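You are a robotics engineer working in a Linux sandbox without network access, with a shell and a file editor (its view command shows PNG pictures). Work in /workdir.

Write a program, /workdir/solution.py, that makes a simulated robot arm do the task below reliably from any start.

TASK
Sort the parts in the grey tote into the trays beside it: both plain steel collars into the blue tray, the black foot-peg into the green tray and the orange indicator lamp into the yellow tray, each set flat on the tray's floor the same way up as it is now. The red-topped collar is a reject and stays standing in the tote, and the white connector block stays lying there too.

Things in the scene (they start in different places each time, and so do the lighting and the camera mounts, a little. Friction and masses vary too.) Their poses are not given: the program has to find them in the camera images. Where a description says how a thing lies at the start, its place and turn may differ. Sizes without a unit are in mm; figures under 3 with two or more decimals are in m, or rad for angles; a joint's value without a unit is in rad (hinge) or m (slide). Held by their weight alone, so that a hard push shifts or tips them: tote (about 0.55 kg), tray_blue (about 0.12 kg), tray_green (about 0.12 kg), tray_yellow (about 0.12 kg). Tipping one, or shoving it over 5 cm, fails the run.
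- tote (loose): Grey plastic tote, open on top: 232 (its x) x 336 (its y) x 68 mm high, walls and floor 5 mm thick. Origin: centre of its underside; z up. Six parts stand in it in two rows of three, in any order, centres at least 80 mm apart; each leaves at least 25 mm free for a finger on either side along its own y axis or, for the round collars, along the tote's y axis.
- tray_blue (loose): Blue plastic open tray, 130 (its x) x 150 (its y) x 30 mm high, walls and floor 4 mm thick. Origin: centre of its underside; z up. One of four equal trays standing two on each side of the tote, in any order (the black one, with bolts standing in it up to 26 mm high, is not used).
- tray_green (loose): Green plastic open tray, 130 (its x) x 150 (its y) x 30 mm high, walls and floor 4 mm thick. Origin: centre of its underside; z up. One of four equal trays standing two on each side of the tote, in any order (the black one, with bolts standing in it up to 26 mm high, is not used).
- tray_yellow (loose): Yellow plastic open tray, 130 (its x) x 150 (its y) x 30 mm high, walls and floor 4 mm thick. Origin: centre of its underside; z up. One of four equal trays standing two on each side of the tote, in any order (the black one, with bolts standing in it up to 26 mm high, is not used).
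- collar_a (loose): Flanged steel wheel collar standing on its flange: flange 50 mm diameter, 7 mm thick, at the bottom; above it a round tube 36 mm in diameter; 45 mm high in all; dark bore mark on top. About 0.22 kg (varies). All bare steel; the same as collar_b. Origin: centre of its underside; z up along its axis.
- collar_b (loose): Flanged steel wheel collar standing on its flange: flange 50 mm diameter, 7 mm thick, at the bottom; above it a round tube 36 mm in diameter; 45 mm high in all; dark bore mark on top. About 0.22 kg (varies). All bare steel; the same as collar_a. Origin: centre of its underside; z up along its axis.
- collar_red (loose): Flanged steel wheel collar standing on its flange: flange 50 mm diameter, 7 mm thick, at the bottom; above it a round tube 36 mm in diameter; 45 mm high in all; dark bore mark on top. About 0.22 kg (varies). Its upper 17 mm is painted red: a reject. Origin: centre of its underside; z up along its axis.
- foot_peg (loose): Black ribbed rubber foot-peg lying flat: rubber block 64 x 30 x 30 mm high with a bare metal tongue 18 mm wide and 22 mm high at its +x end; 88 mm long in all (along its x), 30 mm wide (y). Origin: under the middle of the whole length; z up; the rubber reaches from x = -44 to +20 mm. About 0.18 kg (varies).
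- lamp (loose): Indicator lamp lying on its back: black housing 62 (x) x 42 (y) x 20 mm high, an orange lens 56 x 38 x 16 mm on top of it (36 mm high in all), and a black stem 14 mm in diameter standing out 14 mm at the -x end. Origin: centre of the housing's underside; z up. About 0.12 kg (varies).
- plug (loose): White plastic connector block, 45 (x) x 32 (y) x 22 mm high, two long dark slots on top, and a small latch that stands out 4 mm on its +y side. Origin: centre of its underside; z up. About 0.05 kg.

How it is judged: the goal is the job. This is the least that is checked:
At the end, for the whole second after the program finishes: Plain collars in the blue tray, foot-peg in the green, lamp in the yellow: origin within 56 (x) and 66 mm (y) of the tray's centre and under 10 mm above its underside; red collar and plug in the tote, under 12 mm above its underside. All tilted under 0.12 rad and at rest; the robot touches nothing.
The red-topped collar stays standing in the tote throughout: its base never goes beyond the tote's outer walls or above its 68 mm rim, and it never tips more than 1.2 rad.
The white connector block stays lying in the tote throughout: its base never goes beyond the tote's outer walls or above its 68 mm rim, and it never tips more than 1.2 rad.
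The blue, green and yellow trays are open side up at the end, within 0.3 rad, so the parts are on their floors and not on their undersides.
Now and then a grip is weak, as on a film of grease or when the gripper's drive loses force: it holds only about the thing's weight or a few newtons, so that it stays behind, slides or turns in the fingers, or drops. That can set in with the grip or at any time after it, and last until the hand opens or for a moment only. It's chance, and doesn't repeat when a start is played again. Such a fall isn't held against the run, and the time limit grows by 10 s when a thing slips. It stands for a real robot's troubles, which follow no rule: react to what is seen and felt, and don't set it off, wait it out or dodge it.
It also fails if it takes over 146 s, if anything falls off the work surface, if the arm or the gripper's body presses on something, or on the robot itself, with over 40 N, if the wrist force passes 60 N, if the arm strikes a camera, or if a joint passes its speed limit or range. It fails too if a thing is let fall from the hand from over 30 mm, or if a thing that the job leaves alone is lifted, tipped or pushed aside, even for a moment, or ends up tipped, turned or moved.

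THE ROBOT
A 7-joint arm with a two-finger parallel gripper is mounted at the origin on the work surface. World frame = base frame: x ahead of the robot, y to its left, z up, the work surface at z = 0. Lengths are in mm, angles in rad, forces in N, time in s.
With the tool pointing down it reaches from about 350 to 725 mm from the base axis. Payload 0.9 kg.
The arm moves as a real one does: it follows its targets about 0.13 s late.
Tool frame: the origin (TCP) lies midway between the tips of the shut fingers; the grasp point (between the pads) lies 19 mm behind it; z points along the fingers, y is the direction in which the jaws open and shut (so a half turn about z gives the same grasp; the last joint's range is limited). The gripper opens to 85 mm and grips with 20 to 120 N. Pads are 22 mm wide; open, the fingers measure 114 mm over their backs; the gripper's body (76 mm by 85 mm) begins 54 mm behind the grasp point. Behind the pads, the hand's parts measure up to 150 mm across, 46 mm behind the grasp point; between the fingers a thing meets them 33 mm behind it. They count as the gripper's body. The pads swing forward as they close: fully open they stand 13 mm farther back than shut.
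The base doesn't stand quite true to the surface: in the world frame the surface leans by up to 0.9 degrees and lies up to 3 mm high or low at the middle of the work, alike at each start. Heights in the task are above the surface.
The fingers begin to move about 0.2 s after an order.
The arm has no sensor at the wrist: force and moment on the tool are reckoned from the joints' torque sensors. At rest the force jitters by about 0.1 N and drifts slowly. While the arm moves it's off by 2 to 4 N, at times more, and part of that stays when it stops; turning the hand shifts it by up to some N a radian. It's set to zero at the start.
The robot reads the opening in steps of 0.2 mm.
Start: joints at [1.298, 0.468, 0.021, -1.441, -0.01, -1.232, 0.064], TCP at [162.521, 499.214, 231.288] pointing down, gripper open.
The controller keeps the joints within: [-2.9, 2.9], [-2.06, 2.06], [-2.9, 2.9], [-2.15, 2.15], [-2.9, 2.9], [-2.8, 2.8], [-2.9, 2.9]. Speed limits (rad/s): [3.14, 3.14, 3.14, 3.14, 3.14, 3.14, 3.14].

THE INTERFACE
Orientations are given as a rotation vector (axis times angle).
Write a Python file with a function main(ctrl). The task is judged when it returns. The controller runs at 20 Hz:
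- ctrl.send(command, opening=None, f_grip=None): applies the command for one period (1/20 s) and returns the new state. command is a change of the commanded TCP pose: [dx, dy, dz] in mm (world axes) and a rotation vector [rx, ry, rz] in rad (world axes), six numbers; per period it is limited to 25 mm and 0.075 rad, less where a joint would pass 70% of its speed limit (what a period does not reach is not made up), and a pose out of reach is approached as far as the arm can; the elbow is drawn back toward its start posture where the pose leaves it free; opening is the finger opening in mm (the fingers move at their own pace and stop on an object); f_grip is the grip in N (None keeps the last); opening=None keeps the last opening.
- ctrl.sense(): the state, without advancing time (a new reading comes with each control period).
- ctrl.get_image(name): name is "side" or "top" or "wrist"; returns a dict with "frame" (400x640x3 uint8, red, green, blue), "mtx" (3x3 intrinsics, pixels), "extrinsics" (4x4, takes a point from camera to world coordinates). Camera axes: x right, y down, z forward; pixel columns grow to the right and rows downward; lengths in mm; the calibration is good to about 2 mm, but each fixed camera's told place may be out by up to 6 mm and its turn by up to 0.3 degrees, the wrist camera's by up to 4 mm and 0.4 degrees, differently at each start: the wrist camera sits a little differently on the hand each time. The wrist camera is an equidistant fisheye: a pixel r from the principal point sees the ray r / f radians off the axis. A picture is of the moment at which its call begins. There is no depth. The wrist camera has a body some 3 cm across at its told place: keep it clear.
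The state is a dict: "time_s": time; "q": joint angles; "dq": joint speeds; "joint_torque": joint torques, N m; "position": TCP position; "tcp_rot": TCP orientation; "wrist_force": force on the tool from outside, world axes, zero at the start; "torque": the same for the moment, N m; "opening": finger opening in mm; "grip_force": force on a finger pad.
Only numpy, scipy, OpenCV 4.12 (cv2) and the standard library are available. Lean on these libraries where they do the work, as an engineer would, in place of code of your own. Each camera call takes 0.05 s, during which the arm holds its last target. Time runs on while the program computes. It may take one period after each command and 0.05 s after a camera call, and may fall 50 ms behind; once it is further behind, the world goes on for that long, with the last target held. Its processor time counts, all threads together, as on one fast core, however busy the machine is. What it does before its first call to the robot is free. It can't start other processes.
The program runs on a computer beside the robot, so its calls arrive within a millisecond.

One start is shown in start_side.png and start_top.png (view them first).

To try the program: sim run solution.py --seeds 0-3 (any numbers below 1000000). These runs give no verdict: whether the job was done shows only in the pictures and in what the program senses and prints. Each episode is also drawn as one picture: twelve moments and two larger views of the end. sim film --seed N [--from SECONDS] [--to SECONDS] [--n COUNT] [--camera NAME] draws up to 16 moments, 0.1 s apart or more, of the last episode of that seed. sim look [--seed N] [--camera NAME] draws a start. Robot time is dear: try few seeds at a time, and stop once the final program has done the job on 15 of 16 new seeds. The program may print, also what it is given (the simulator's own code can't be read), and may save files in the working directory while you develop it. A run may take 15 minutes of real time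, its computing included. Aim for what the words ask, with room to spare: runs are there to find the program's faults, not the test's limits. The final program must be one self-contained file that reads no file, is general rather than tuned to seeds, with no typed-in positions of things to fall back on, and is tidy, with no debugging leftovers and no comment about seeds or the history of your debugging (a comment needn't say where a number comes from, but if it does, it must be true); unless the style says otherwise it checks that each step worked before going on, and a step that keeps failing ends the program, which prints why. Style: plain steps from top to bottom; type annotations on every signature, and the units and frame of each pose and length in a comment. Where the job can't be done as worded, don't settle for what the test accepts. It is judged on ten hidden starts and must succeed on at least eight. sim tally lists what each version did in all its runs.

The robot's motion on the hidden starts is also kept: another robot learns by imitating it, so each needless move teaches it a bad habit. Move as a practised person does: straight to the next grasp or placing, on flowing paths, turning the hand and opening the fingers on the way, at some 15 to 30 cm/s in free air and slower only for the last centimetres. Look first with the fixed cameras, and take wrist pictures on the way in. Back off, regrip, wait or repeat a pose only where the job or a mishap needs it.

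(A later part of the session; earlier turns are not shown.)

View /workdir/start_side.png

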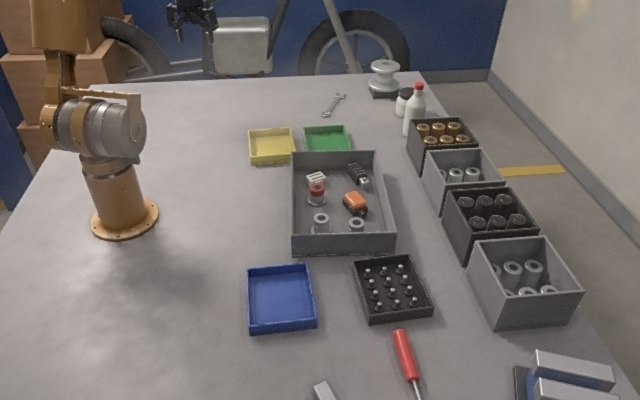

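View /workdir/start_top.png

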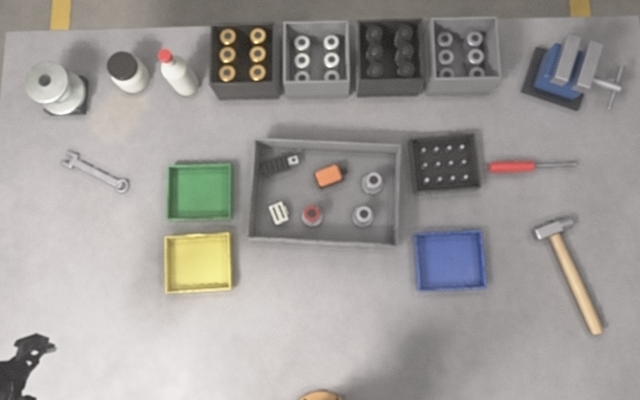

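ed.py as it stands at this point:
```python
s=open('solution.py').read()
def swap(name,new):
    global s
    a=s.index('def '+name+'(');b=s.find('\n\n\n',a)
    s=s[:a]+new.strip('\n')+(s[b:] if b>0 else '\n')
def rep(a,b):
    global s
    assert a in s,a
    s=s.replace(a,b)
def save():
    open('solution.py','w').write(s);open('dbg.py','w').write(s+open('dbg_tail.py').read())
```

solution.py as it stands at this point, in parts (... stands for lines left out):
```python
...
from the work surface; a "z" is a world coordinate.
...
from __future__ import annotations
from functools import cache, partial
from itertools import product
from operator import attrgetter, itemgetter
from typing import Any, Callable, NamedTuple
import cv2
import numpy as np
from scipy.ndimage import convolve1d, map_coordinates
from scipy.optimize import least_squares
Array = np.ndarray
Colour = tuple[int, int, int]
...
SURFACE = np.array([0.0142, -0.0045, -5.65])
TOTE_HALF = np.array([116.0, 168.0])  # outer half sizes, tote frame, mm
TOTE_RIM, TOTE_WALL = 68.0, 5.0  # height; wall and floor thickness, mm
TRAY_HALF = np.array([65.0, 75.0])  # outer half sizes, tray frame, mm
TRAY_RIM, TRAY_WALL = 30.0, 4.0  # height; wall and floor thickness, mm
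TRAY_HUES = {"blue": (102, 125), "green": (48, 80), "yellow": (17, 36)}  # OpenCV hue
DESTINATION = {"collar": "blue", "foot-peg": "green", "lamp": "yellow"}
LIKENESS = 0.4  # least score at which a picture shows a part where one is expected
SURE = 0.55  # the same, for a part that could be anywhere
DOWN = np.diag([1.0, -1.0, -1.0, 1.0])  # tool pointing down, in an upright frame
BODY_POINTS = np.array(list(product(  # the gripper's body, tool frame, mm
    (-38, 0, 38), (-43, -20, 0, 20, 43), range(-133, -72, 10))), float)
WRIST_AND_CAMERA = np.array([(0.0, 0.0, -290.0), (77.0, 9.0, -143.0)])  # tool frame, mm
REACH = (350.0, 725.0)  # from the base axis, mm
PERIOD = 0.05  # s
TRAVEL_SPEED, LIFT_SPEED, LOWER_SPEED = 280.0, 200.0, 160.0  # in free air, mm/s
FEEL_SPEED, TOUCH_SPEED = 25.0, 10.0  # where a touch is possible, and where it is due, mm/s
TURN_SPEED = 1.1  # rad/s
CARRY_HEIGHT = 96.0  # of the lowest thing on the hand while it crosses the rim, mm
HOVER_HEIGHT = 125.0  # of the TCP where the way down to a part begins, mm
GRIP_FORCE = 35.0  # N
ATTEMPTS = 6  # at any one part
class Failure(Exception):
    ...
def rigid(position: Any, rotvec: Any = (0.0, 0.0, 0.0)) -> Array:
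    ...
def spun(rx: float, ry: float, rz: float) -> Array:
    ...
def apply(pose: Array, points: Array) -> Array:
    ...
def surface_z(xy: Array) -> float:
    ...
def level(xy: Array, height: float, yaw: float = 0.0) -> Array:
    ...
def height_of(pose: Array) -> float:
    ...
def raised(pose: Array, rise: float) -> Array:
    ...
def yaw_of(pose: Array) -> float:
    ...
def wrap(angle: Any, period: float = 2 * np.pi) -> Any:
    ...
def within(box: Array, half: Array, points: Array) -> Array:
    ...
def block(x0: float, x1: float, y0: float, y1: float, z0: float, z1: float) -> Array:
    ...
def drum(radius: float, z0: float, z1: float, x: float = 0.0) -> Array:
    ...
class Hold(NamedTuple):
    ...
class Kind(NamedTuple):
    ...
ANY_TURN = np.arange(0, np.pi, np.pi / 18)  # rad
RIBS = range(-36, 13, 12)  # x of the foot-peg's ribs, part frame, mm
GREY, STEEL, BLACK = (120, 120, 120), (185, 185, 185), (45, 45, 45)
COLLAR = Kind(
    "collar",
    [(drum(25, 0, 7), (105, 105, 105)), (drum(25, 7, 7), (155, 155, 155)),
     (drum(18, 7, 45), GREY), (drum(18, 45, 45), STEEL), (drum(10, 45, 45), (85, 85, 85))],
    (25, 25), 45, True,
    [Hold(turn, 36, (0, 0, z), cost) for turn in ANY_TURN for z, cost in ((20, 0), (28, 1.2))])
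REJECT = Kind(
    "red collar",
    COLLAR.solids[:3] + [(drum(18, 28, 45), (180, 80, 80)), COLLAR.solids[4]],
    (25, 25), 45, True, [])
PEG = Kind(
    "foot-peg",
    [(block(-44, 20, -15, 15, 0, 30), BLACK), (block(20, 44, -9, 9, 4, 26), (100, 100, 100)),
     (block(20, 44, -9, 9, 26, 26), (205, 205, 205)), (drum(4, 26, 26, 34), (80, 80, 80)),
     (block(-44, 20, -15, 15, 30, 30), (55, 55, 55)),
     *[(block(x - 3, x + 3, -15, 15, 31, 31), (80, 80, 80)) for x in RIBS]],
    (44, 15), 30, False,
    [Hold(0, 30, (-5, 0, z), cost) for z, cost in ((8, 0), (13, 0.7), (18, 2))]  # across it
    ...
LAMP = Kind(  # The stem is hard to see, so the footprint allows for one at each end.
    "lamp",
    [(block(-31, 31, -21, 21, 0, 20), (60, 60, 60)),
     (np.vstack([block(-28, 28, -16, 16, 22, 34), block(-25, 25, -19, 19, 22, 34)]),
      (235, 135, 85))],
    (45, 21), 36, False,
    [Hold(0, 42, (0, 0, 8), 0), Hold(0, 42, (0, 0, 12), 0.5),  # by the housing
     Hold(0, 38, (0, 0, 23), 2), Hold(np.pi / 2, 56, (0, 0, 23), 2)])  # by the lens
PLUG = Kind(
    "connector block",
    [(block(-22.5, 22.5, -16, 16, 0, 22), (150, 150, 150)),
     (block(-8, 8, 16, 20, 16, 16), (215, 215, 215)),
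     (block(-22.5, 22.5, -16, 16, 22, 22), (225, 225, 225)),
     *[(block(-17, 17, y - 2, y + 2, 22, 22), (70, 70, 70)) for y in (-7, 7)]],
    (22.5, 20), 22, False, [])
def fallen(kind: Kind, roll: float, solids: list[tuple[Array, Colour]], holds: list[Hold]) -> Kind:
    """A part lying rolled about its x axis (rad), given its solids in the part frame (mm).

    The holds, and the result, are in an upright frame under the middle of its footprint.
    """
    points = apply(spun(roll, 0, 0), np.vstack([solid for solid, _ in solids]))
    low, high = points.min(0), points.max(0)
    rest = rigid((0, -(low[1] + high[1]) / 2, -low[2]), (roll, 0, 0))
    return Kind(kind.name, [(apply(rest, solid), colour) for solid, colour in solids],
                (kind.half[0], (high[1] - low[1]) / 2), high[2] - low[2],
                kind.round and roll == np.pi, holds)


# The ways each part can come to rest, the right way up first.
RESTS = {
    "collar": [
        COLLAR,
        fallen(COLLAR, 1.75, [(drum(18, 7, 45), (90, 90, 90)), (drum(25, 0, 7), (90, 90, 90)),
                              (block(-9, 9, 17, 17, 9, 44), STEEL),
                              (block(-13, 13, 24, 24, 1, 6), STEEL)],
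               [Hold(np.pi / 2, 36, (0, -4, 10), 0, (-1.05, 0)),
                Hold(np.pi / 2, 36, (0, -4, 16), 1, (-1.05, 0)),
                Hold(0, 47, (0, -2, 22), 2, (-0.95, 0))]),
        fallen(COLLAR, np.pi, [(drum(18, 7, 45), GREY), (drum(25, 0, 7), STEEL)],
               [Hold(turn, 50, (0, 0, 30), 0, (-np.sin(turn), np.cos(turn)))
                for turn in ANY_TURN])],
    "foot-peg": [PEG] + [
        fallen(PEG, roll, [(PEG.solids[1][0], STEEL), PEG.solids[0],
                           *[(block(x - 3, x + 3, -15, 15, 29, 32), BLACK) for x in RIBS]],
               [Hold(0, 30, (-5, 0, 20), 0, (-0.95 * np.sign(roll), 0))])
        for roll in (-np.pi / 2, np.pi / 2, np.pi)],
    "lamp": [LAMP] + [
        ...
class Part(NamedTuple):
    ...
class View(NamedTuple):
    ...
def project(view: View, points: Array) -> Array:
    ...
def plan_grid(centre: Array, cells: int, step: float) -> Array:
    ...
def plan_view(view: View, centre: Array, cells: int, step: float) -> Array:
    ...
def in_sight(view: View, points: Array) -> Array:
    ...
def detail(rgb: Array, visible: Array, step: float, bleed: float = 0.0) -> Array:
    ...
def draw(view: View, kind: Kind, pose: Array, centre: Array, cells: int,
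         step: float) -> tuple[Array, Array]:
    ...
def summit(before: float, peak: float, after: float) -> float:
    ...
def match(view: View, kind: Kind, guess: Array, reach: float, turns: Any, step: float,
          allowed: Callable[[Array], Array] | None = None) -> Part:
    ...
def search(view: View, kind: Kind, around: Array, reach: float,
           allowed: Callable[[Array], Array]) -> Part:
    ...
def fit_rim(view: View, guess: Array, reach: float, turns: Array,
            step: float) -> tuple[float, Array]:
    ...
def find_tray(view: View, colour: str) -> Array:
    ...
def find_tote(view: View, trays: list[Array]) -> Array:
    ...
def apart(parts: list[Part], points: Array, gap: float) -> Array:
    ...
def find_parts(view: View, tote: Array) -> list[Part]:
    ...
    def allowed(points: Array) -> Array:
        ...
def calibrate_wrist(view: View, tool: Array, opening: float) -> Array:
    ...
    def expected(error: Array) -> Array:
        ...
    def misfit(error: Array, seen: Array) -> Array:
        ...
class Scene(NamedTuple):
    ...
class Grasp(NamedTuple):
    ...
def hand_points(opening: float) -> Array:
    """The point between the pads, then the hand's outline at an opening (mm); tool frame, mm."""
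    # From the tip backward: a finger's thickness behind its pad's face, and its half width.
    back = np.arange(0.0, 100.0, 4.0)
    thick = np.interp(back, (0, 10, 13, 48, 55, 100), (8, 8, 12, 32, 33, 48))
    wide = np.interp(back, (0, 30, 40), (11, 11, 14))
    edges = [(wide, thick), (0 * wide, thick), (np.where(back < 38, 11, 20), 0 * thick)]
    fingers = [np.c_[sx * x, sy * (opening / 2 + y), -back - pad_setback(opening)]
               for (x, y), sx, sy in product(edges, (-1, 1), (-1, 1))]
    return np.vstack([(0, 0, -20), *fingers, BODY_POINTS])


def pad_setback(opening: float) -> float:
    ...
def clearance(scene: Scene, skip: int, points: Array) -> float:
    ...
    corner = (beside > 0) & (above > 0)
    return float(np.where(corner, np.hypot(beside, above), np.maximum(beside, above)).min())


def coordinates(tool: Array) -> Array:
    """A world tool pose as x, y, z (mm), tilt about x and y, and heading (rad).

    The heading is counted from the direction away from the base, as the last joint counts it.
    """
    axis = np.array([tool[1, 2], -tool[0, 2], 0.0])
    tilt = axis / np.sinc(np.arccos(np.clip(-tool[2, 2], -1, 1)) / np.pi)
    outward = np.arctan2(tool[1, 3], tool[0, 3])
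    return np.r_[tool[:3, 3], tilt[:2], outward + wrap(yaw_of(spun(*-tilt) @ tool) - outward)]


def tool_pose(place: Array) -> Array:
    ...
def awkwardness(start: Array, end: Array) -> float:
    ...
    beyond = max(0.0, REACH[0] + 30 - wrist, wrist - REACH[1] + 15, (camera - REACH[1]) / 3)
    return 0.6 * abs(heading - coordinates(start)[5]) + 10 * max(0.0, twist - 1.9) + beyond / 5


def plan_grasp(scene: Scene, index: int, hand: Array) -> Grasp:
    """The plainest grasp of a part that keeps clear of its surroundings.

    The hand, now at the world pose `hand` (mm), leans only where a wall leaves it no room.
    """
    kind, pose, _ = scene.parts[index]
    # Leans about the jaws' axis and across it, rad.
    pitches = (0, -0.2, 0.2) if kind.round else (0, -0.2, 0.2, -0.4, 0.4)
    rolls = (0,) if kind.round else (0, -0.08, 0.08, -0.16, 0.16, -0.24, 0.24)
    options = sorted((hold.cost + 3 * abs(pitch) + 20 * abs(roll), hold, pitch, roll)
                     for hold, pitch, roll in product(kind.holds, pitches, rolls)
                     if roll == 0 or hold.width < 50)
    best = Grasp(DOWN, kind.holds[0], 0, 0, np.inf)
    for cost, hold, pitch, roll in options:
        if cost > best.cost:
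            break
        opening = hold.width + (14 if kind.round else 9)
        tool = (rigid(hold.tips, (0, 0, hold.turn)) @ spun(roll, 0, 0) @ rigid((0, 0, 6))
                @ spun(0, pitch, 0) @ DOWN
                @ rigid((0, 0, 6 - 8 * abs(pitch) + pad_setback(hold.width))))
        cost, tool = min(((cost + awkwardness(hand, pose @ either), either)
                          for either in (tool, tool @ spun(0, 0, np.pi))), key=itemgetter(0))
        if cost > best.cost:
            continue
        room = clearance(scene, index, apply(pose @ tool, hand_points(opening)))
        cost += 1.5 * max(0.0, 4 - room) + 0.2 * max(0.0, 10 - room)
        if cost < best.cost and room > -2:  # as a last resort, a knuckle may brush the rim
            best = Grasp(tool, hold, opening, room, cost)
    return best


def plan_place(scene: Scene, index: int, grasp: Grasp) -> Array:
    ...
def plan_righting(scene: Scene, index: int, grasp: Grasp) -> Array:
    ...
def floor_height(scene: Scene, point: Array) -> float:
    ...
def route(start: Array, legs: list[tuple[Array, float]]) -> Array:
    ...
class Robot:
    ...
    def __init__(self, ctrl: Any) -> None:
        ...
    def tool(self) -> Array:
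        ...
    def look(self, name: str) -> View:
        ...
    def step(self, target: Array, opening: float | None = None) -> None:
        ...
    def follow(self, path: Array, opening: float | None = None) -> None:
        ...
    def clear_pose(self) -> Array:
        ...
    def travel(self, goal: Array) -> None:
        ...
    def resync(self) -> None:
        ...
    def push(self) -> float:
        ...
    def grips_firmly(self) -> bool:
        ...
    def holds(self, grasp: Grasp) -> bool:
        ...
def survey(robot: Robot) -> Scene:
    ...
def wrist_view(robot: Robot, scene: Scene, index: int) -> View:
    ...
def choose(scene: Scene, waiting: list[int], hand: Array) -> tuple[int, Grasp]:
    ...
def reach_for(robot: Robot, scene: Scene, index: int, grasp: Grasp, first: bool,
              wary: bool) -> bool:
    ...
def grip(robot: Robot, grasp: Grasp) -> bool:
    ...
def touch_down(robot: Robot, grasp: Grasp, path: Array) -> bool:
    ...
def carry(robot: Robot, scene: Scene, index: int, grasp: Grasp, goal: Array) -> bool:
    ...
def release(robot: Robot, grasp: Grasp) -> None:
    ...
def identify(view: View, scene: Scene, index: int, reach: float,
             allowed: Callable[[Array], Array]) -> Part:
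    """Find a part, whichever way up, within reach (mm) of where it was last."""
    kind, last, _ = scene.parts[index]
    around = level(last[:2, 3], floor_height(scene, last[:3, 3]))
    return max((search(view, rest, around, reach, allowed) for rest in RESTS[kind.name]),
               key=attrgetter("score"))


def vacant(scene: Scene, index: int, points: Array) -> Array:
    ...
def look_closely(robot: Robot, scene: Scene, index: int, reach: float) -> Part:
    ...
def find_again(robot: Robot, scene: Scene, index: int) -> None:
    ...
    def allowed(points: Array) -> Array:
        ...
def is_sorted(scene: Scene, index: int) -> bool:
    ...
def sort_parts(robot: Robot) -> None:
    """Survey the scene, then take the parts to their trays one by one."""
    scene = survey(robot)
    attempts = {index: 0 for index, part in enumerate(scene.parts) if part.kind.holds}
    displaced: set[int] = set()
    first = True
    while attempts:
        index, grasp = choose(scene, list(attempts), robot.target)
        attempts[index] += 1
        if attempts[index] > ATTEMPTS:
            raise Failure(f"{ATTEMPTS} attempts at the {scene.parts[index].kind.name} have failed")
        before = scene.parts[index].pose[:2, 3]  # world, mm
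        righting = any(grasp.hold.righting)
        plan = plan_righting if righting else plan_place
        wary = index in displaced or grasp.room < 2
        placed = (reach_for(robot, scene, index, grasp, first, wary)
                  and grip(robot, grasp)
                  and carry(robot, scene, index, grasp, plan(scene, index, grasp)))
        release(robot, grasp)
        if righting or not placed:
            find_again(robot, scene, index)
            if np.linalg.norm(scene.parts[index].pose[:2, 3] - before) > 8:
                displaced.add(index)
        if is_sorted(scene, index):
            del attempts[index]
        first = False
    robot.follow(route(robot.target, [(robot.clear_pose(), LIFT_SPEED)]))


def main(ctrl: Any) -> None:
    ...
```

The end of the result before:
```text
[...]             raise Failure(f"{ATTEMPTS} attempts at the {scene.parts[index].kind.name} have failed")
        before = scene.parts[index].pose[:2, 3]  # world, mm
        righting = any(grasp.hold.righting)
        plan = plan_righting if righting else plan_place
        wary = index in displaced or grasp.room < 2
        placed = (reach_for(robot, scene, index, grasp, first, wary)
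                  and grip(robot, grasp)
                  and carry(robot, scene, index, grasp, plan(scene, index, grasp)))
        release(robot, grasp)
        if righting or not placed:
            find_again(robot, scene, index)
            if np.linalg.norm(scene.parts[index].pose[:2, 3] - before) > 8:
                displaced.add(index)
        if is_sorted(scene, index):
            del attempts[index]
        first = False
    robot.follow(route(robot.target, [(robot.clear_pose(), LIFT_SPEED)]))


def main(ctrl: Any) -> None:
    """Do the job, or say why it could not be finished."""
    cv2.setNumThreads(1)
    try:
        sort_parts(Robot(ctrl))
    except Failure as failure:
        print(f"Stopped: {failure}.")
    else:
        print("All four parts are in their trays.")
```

```bash
cd /workdir; python3 - <<'E'
from ed import *
import ed
a=ed.s.index('    "foot-peg": [PEG] + [');b=ed.s.index('    "lamp": [LAMP]')
rep(ed.s[a:b],'''    "foot-peg": [  # Its three plain faces look alike: it is rolled on until the ribs are up.
        PEG,
        fallen(PEG, np.pi, [(PEG.solids[1][0], STEEL), PEG.solids[0]],
               [Hold(0, 30, (-5, 0, 20), 0, (-0.95, 0))])],
''')
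rep("\n\n\n\n","\n\n\n")
rep('''    return max((search(view, rest, around, reach, allowed) for rest in RESTS[kind.name]),
               key=attrgetter("score"))''','''    upright, *others = (search(view, rest, around, reach, allowed) for rest in RESTS[kind.name])
    tipped = max(others, key=attrgetter("score"))
    return tipped if tipped.score > upright.score + 0.05 else upright''')
rep("    # Leans about the jaws' axis and across it, rad.","    # Leans about the jaws' axis and across it, rad; the latter would lift a pad off a wide hold.")
rep("        tool = (rigid(hold.tips","        # Part frame, mm: a pitched hand is drawn back to keep the pads' corners at the same depth.\n        tool = (rigid(hold.tips")
rep("leans only where a wall leaves it no room.","leans where room or reach is short.")
rep("    # From the tip backward: a finger's thickness behind its pad's face, and its half width.","    # From the tip backward, mm: a finger's thickness behind its pad's face, and its half width.")
rep("    The heading is counted from the direction away from the base, as the last joint counts it.","    The heading is kept within half a turn of the direction away from the base, so that\n    moving evenly between two headings stays within the last joint's range.")
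rep('''    """Survey the scene, then take the parts to their trays one by one."""
''','''    """Survey the scene, then take the parts to their trays one by one."""
    # 1. Find everything.
''')
rep("        index, grasp = choose(scene, list","        # 2. Choose a part and a grasp.\n        index, grasp = choose(scene, list")
rep("        before = scene.parts[index].pose[:2, 3]  #","\n        # 3. Take it to its tray or, if it has fallen over, turn it back.\n        before = scene.parts[index].pose[:2, 3]  #")
rep("        if righting or not placed:","\n        # 4. Unless all went as planned, look where it is now.\n        if righting or not placed:")
rep("        first = False\n","        first = False\n\n    # 5. Rise clear of the last part.\n")
save()
E
awk 'length>100{print FILENAME": "FNR}' solution.py; sim run solution.py --seeds 1000-1015 | tee final.txt
```

```text
seed 1000: ran (27.38 s, 0.53 s of it while the program computed)
  peaks (forces smoothed over 0.04 s; joint_speed as a share of its limit): {'wrist_N': 21.19, 'joint_speed': 0.45}
  printed:
    All four parts are in their trays.
seed 1001: ran (29.32 s, 0.68 s of it while the program computed)
  peaks (forces smoothed over 0.04 s; joint_speed as a share of its limit): {'wrist_N': 23.58, 'joint_speed': 0.29}
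  printed:
    All four parts are in their trays.
seed 1002: ran (27.55 s, 0.55 s of it while the program computed)
  peaks (forces smoothed over 0.04 s; joint_speed as a share of its limit): {'wrist_N': 16.62, 'joint_speed': 0.25}
  printed:
    All four parts are in their trays.
seed 1003: ran (28.54 s, 0.69 s of it while the program computed)
  peaks (forces smoothed over 0.04 s; joint_speed as a share of its limit): {'wrist_N': 22.01, 'joint_speed': 0.28}
  printed:
    All four parts are in their trays.
seed 1004: ran (28.18 s, 0.68 s of it while the program computed)
  peaks (forces smoothed over 0.04 s; joint_speed as a share of its limit): {'wrist_N': 22.5, 'joint_speed': 0.43}
  printed:
    All four parts are in their trays.
seed 1005: ran (28.27 s, 0.72 s of it while the program computed)
  peaks (forces smoothed over 0.04 s; joint_speed as a share of its limit): {'wrist_N': 21.59, 'joint_speed': 0.27}
  printed:
    All four parts are in their trays.
seed 1006: ran (29.61 s, 0.81 s of it while the program computed)
  peaks (forces smoothed over 0.04 s; joint_speed as a share of its limit): {'wrist_N': 19.76, 'joint_speed': 0.39}
  printed:
    All four parts are in their trays.
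seed 1007: ran (28.37 s, 0.72 s of it while the program computed)
  peaks (forces smoothed over 0.04 s; joint_speed as a share of its limit): {'wrist_N': 20.4, 'joint_speed': 0.4}
  printed:
    All four parts are in their trays.
seed 1008: ran (32.15 s, 0.75 s of it while the program computed)
  peaks (forces smoothed over 0.04 s; joint_speed as a share of its limit): {'wrist_N': 19.47, 'joint_speed': 0.37}
  printed:
    The grip on the collar has gone weak: putting it back.
    All four parts are in their trays.
seed 1009: ran (32.41 s, 0.71 s of it while the program computed)
  peaks (forces smoothed over 0.04 s; joint_speed as a share of its limit): {'wrist_N': 26.24, 'joint_speed': 0.51}
  printed:
    The grip on the collar has gone weak: putting it back.
    All four parts are in their trays.
seed 1010: ran (31.82 s, 0.78 s of it while the program computed)
  peaks (forces smoothed over 0.04 s; joint_speed as a share of its limit): {'wrist_N': 22.06, 'joint_speed': 0.33}
  printed:
    Feeling for the floor with the foot-peg.
    All four parts are in their trays.
seed 1011: ran (28.99 s, 0.59 s of it while the program computed)
  peaks (forces smoothed over 0.04 s; joint_speed as a share of its limit): {'wrist_N': 17.91, 'joint_speed': 0.46}
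  printed:
    All four parts are in their trays.
seed 1012: ran (27.93 s, 0.53 s of it while the program computed)
  peaks (forces smoothed over 0.04 s; joint_speed as a share of its limit): {'wrist_N': 23.0, 'joint_speed': 0.36}
  printed:
    All four parts are in their trays.
seed 1013: ran (29.1 s, 0.6 s of it while the program computed)
  peaks (forces smoothed over 0.04 s; joint_speed as a share of its limit): {'wrist_N': 23.21, 'joint_speed': 0.4}
  printed:
    All four parts are in their trays.
seed 1014: ran (33.52 s, 0.87 s of it while the program computed)
  peaks (forces smoothed over 0.04 s; joint_speed as a share of its limit): {'wrist_N': 19.96, 'joint_speed': 0.39}
  printed:
    The grip on the foot-peg has gone weak: putting it back.
    All four parts are in their trays.
seed 1015: ran (28.65 s, 0.65 s of it while the program computed)
  peaks (forces smoothed over 0.04 s; joint_speed as a share of its limit): {'wrist_N': 25.21, 'joint_speed': 0.38}
  printed:
    All four parts are in their trays.
seed 1000 drawn, picture: /workdir/pics/film_112_1000.png
seed 1001 drawn, picture: /workdir/pics/film_112_1001.png
seed 1002 drawn, picture: /workdir/pics/film_112_1002.png
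seed 1003 drawn, picture: /workdir/pics/film_112_1003.png
seed 1004 drawn, picture: /workdir/pics/film_112_1004.png
seed 1005 drawn, picture: /workdir/pics/film_112_1005.png
seed 1006 drawn, picture: /workdir/pics/film_112_1006.png
seed 1007 drawn, picture: /workdir/pics/film_112_1007.png
seed 1008 drawn, picture: /workdir/pics/film_112_1008.png
seed 1009 drawn, picture: /workdir/pics/film_112_1009.png
seed 1010 drawn, picture: /workdir/pics/film_112_1010.png
seed 1011 drawn, picture: /workdir/pics/film_112_1011.png
seed 1012 drawn, picture: /workdir/pics/film_112_1012.png
seed 1013 drawn, picture: /workdir/pics/film_112_1013.png
seed 1014 drawn, picture: /workdir/pics/film_112_1014.png
seed 1015 drawn, picture: /workdir/pics/film_112_1015.png
16 run
```

```bash
cd /workdir; python3 - <<'E'
import cv2,numpy as np,ast
for n,base in enumerate((1000,1008)):
    o=[]
    for s in range(base,base+8):
        f=cv2.imread(f'pics/film_112_{s}.png')
        side=np.vstack([cv2.resize(x[45:215,80:260],(238,225),interpolation=cv2.INTER_CUBIC) for x in(f[:225,:300],f[450:675,900:])])
        o.append(np.hstack([side,f[675:,190:410],f[675:,650:1160]]))
    cv2.imwrite(f'pics/end{n}.png',np.vstack([np.hstack(o[i:i+2]) for i in range(0,8,2)]))
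t=ast.parse(open('solution.py').read())
F=[n for n in ast.walk(t) if isinstance(n,ast.FunctionDef)]
used={n.id for n in ast.walk(t) if isinstance(n,ast.Name) and isinstance(n.ctx,ast.Load)}|{n.attr for n in ast.walk(t) if isinstance(n,ast.Attribute)}
print('unannotated',[f.name for f in F if f.returns is None or any(a.annotation is None and a.arg!='self' for a in f.args.args)],'unused',[f.name for f in F if f.name not in used],[a.name for n in t.body if isinstance(n,ast.ImportFrom) for a in n.names if a.name not in used])
E
sim tally | tail -n 8
```

View /workdir/pics/end0.png

View /workdir/pics/end1.png

```text
unannotated [] unused ['main', '__init__'] ['annotations']
version 7, drop.py: 8 runs, on seeds 8-15; peak wrist force 27 N, highest fall 65 mm, largest shift of a thing to be left alone 0 mm
version 8, dbg.py: 5 runs, on seeds 17,19,23,33,39; peak wrist force 0 N, highest fall 0 mm, largest shift of a thing to be left alone 0 mm
version 9, dbg.py: 5 runs, on seeds 17,19,23,33,39; peak wrist force 40 N, highest fall 0 mm, largest shift of a thing to be left alone 0 mm
version 10, dbg.py: 2 runs, on seeds 23,39; peak wrist force 24 N, highest fall 0 mm, largest shift of a thing to be left alone 0 mm
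version 11, drop.py: 6 runs, on seeds 8-13; peak wrist force 51 N, highest fall 53 mm, largest shift of a thing to be left alone 21 mm
version 12, drop.py: 4 runs, on seeds 24-27; peak wrist force 28 N, highest fall 5 mm, largest shift of a thing to be left alone 0 mm
version 13, drop.py: 5 runs, on seeds 28-32; peak wrist force 26 N, highest fall 57 mm, largest shift of a thing to be left alone 0 mm
version 14, solution.py as it stands: 16 runs, on seeds 1000-1015; peak wrist force 26 N, highest fall 0 mm, largest shift of a thing to be left alone 0 mm
```

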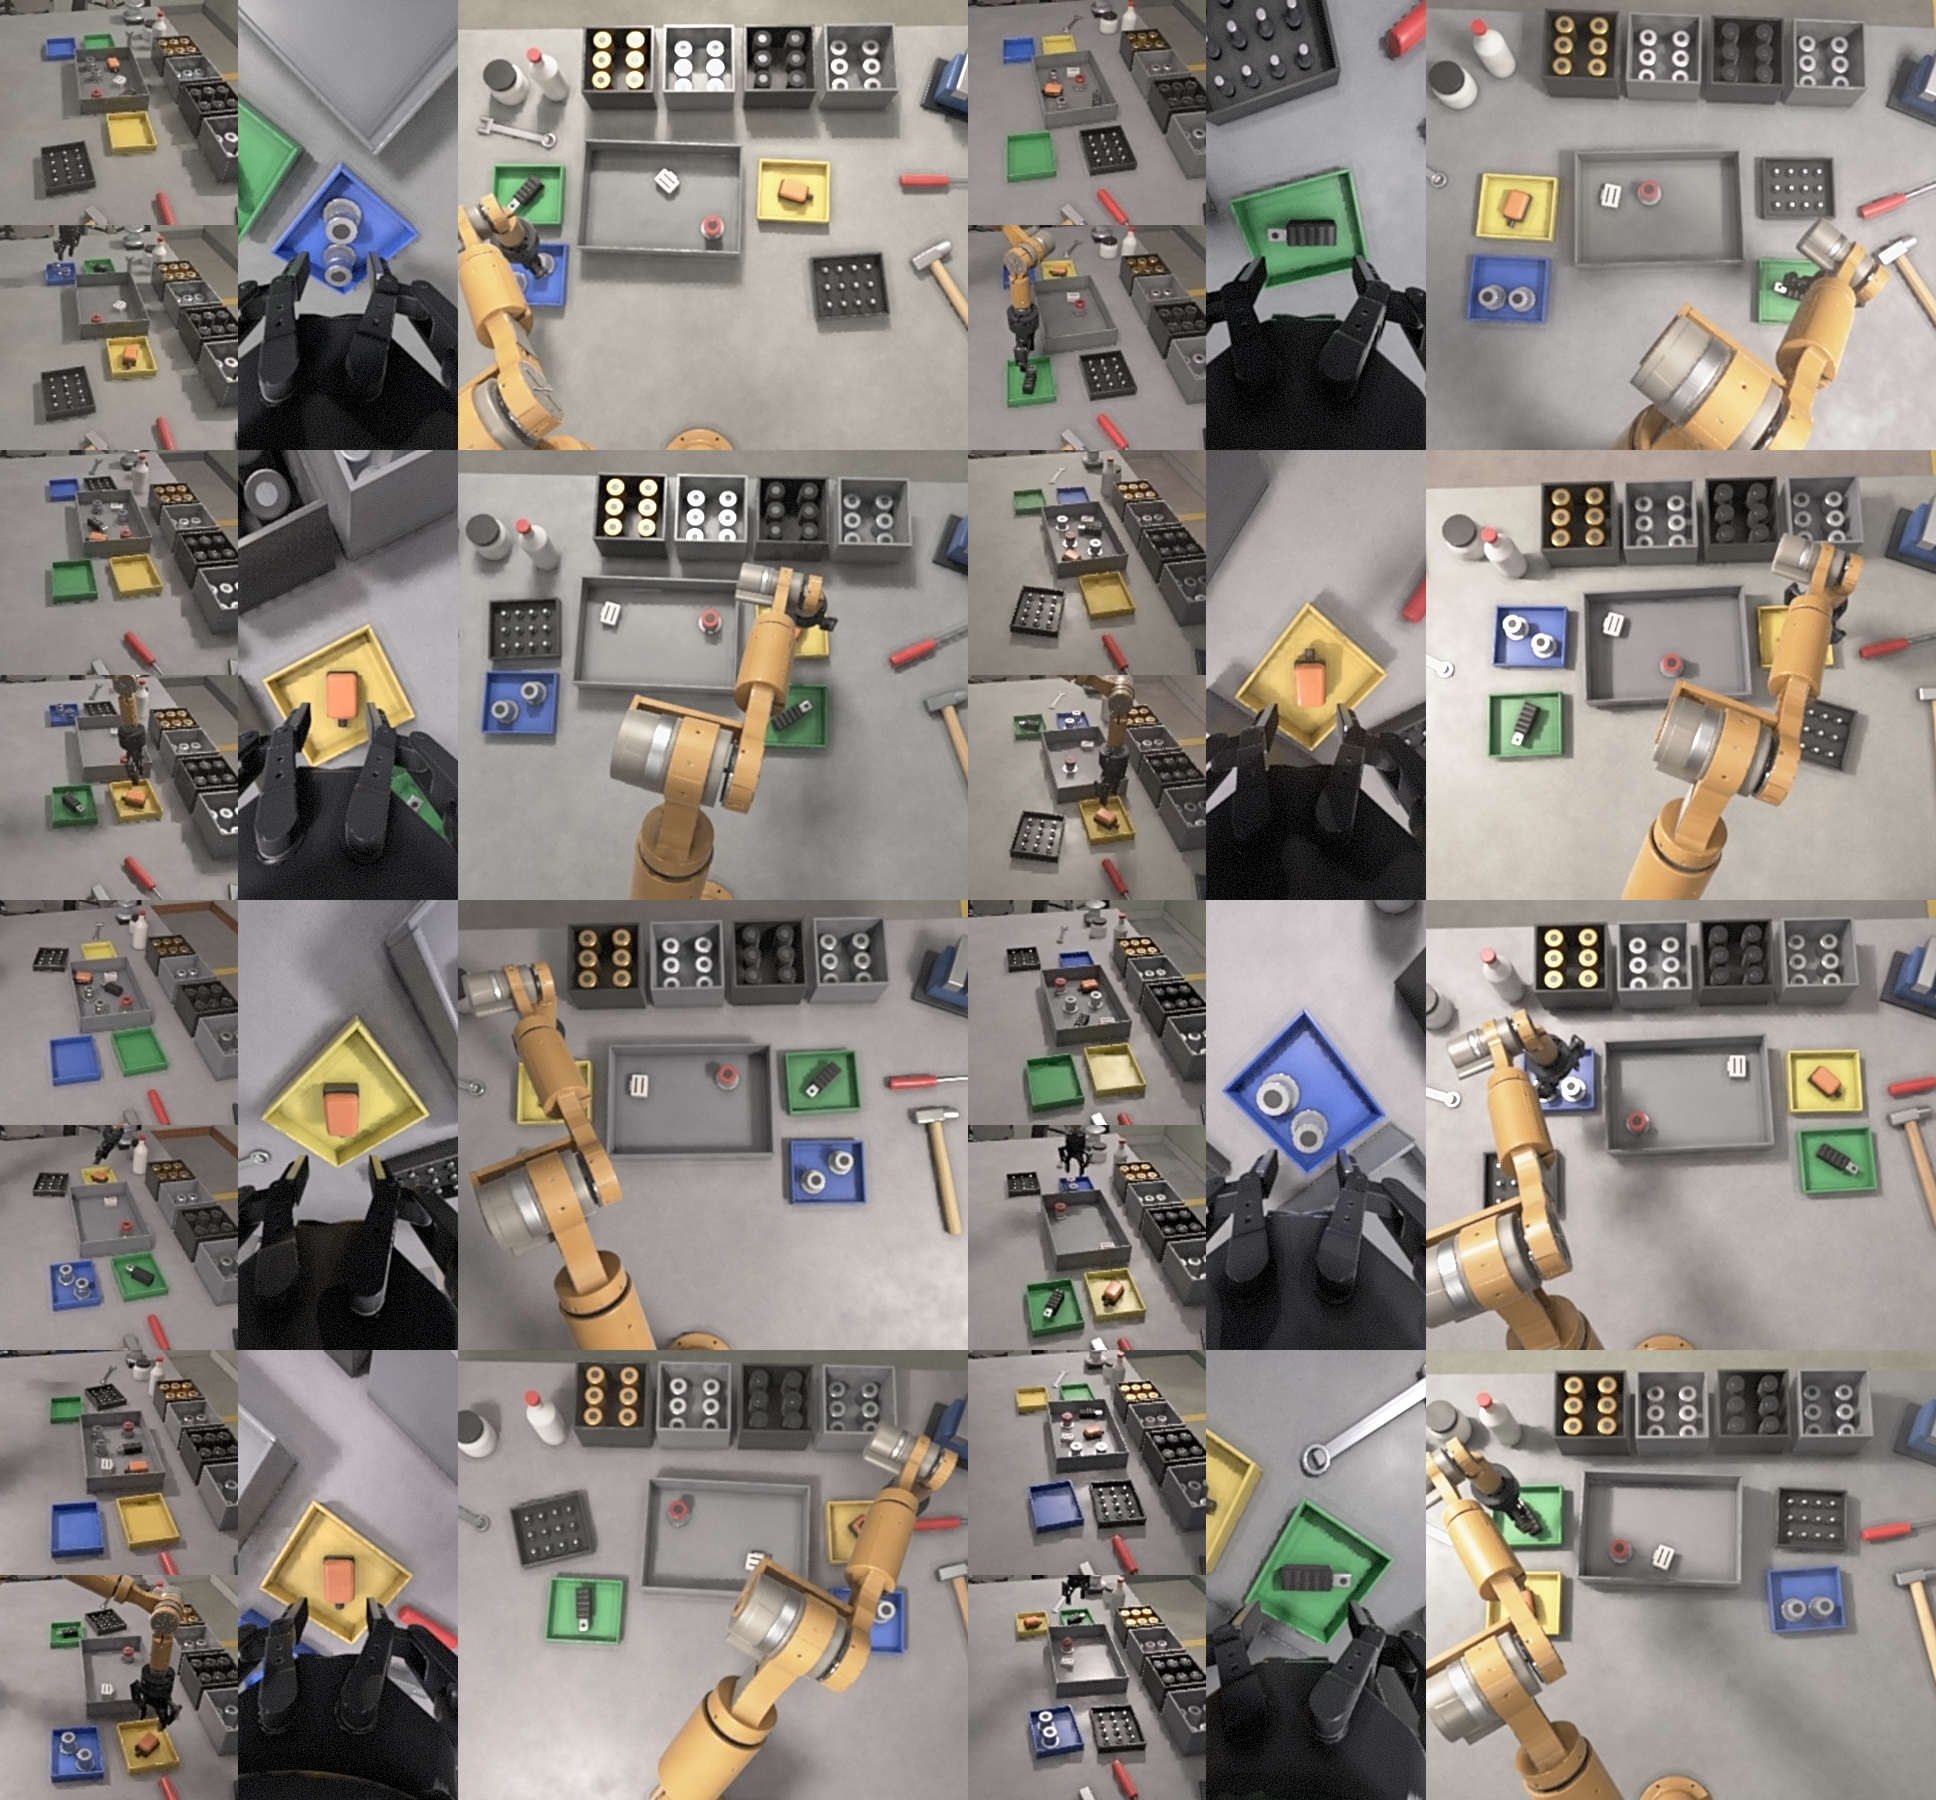

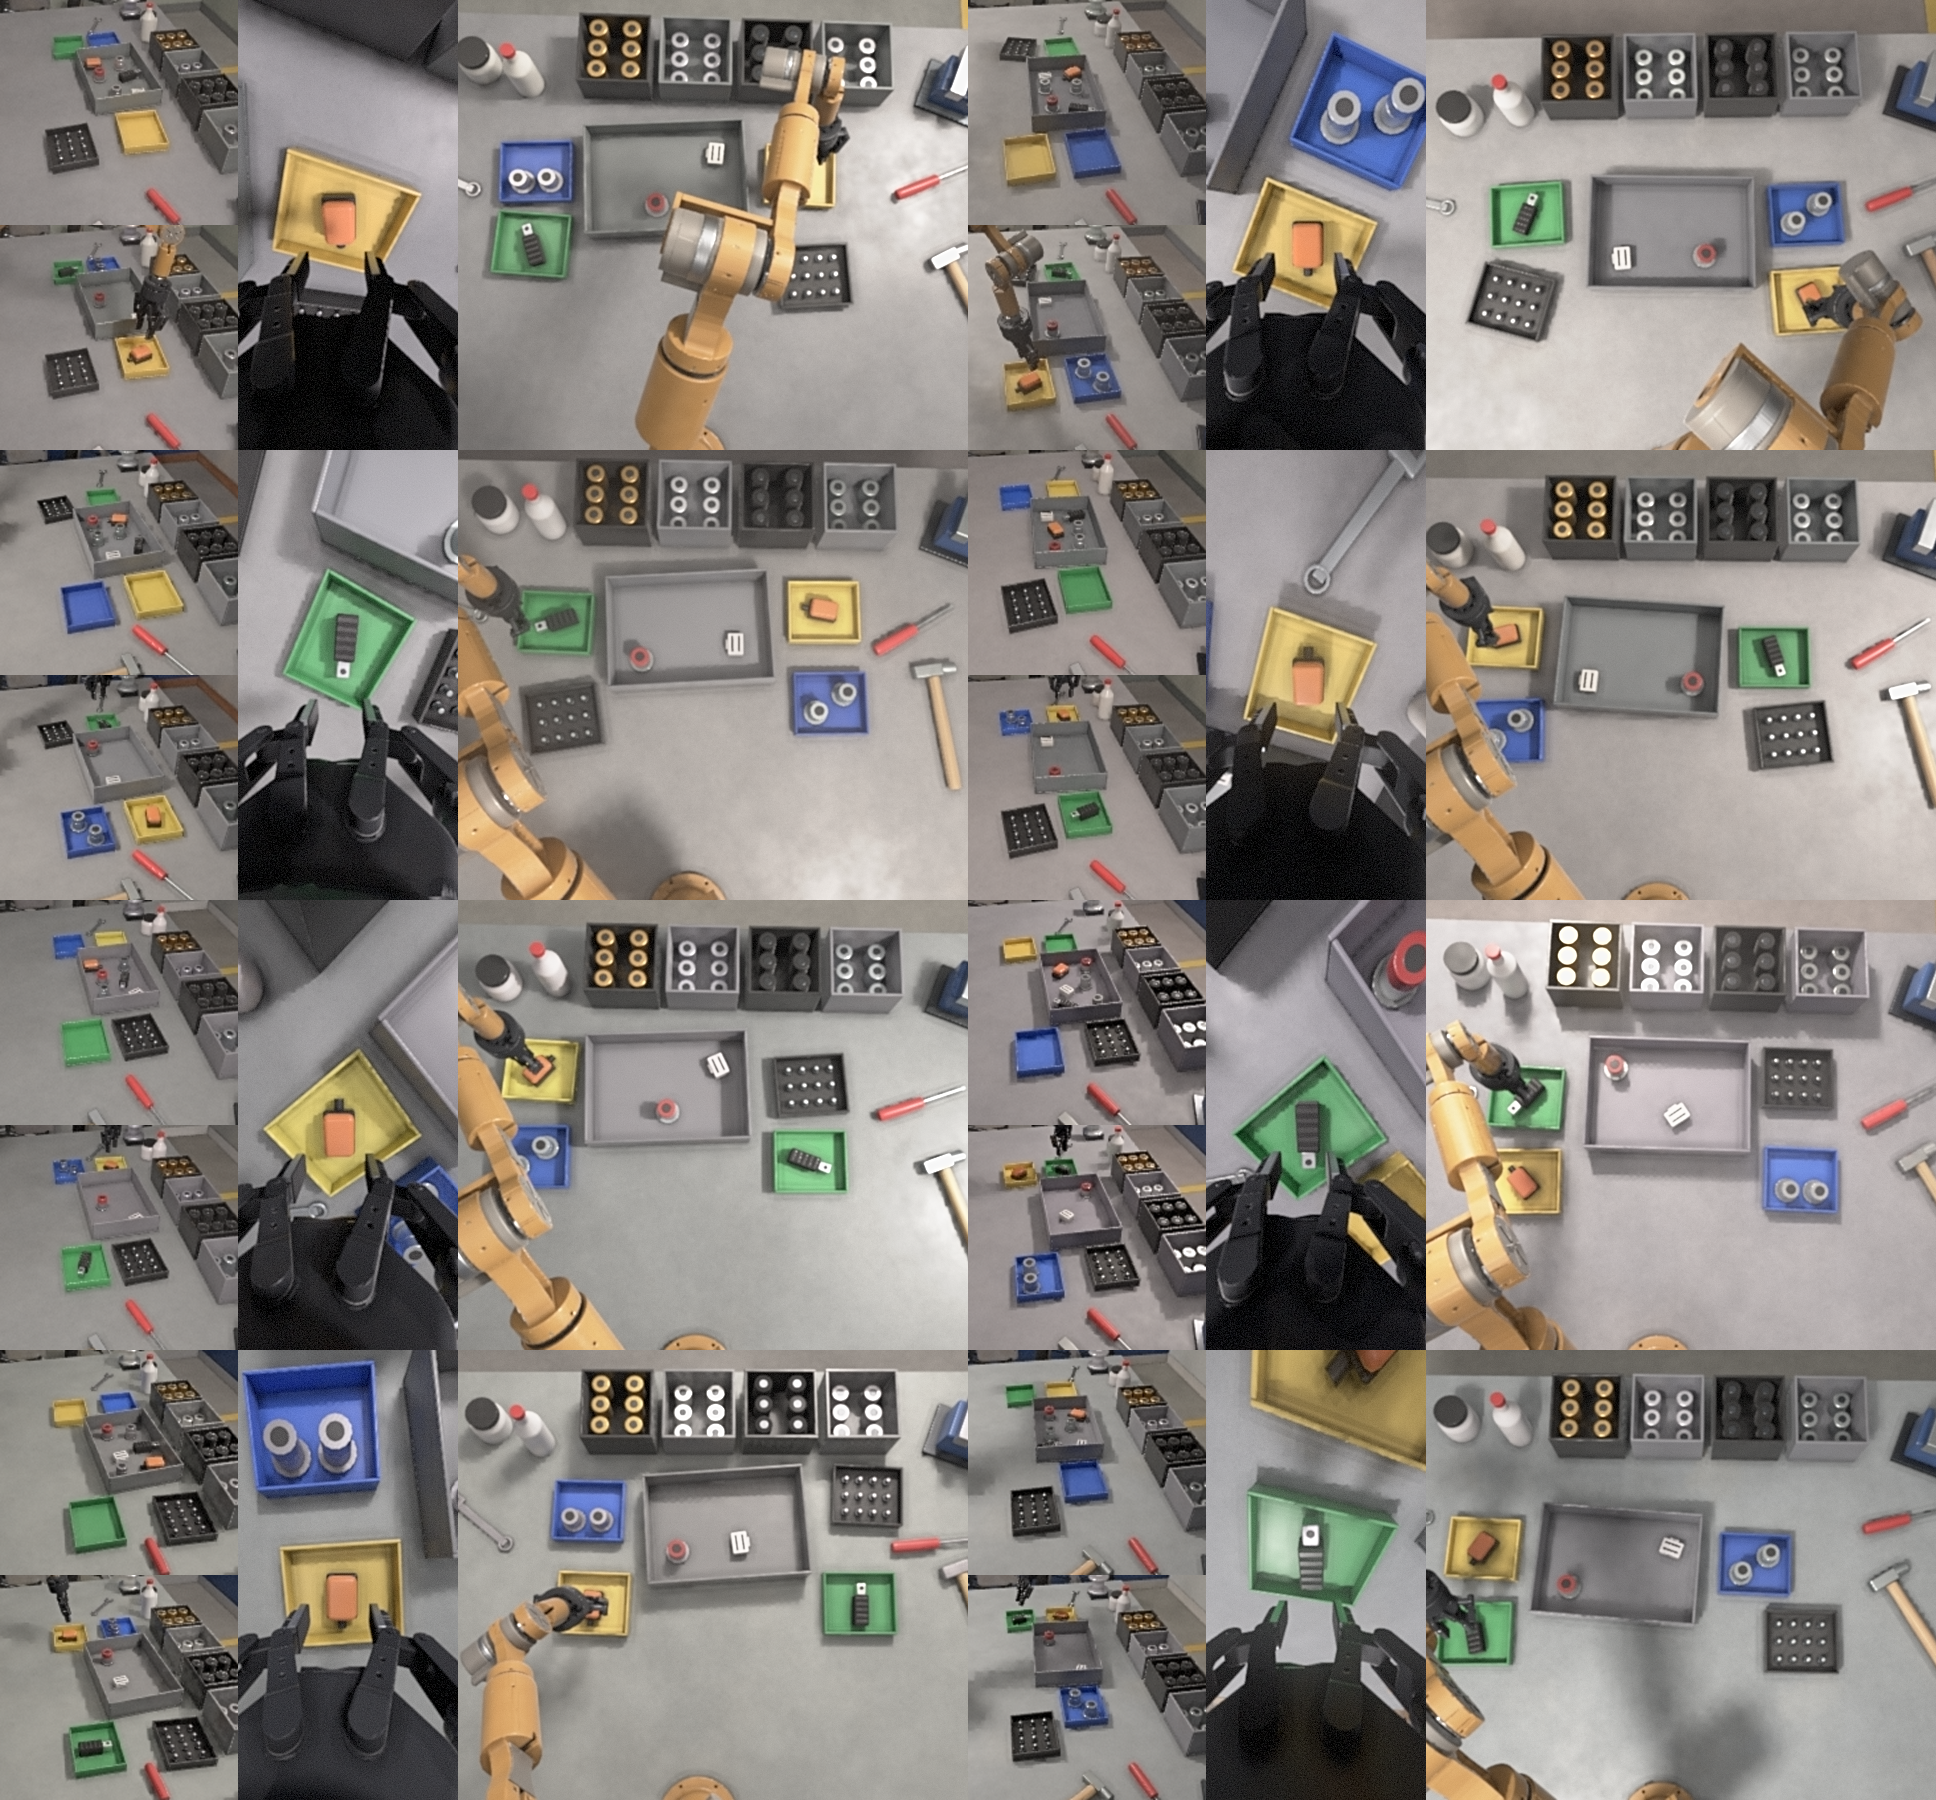

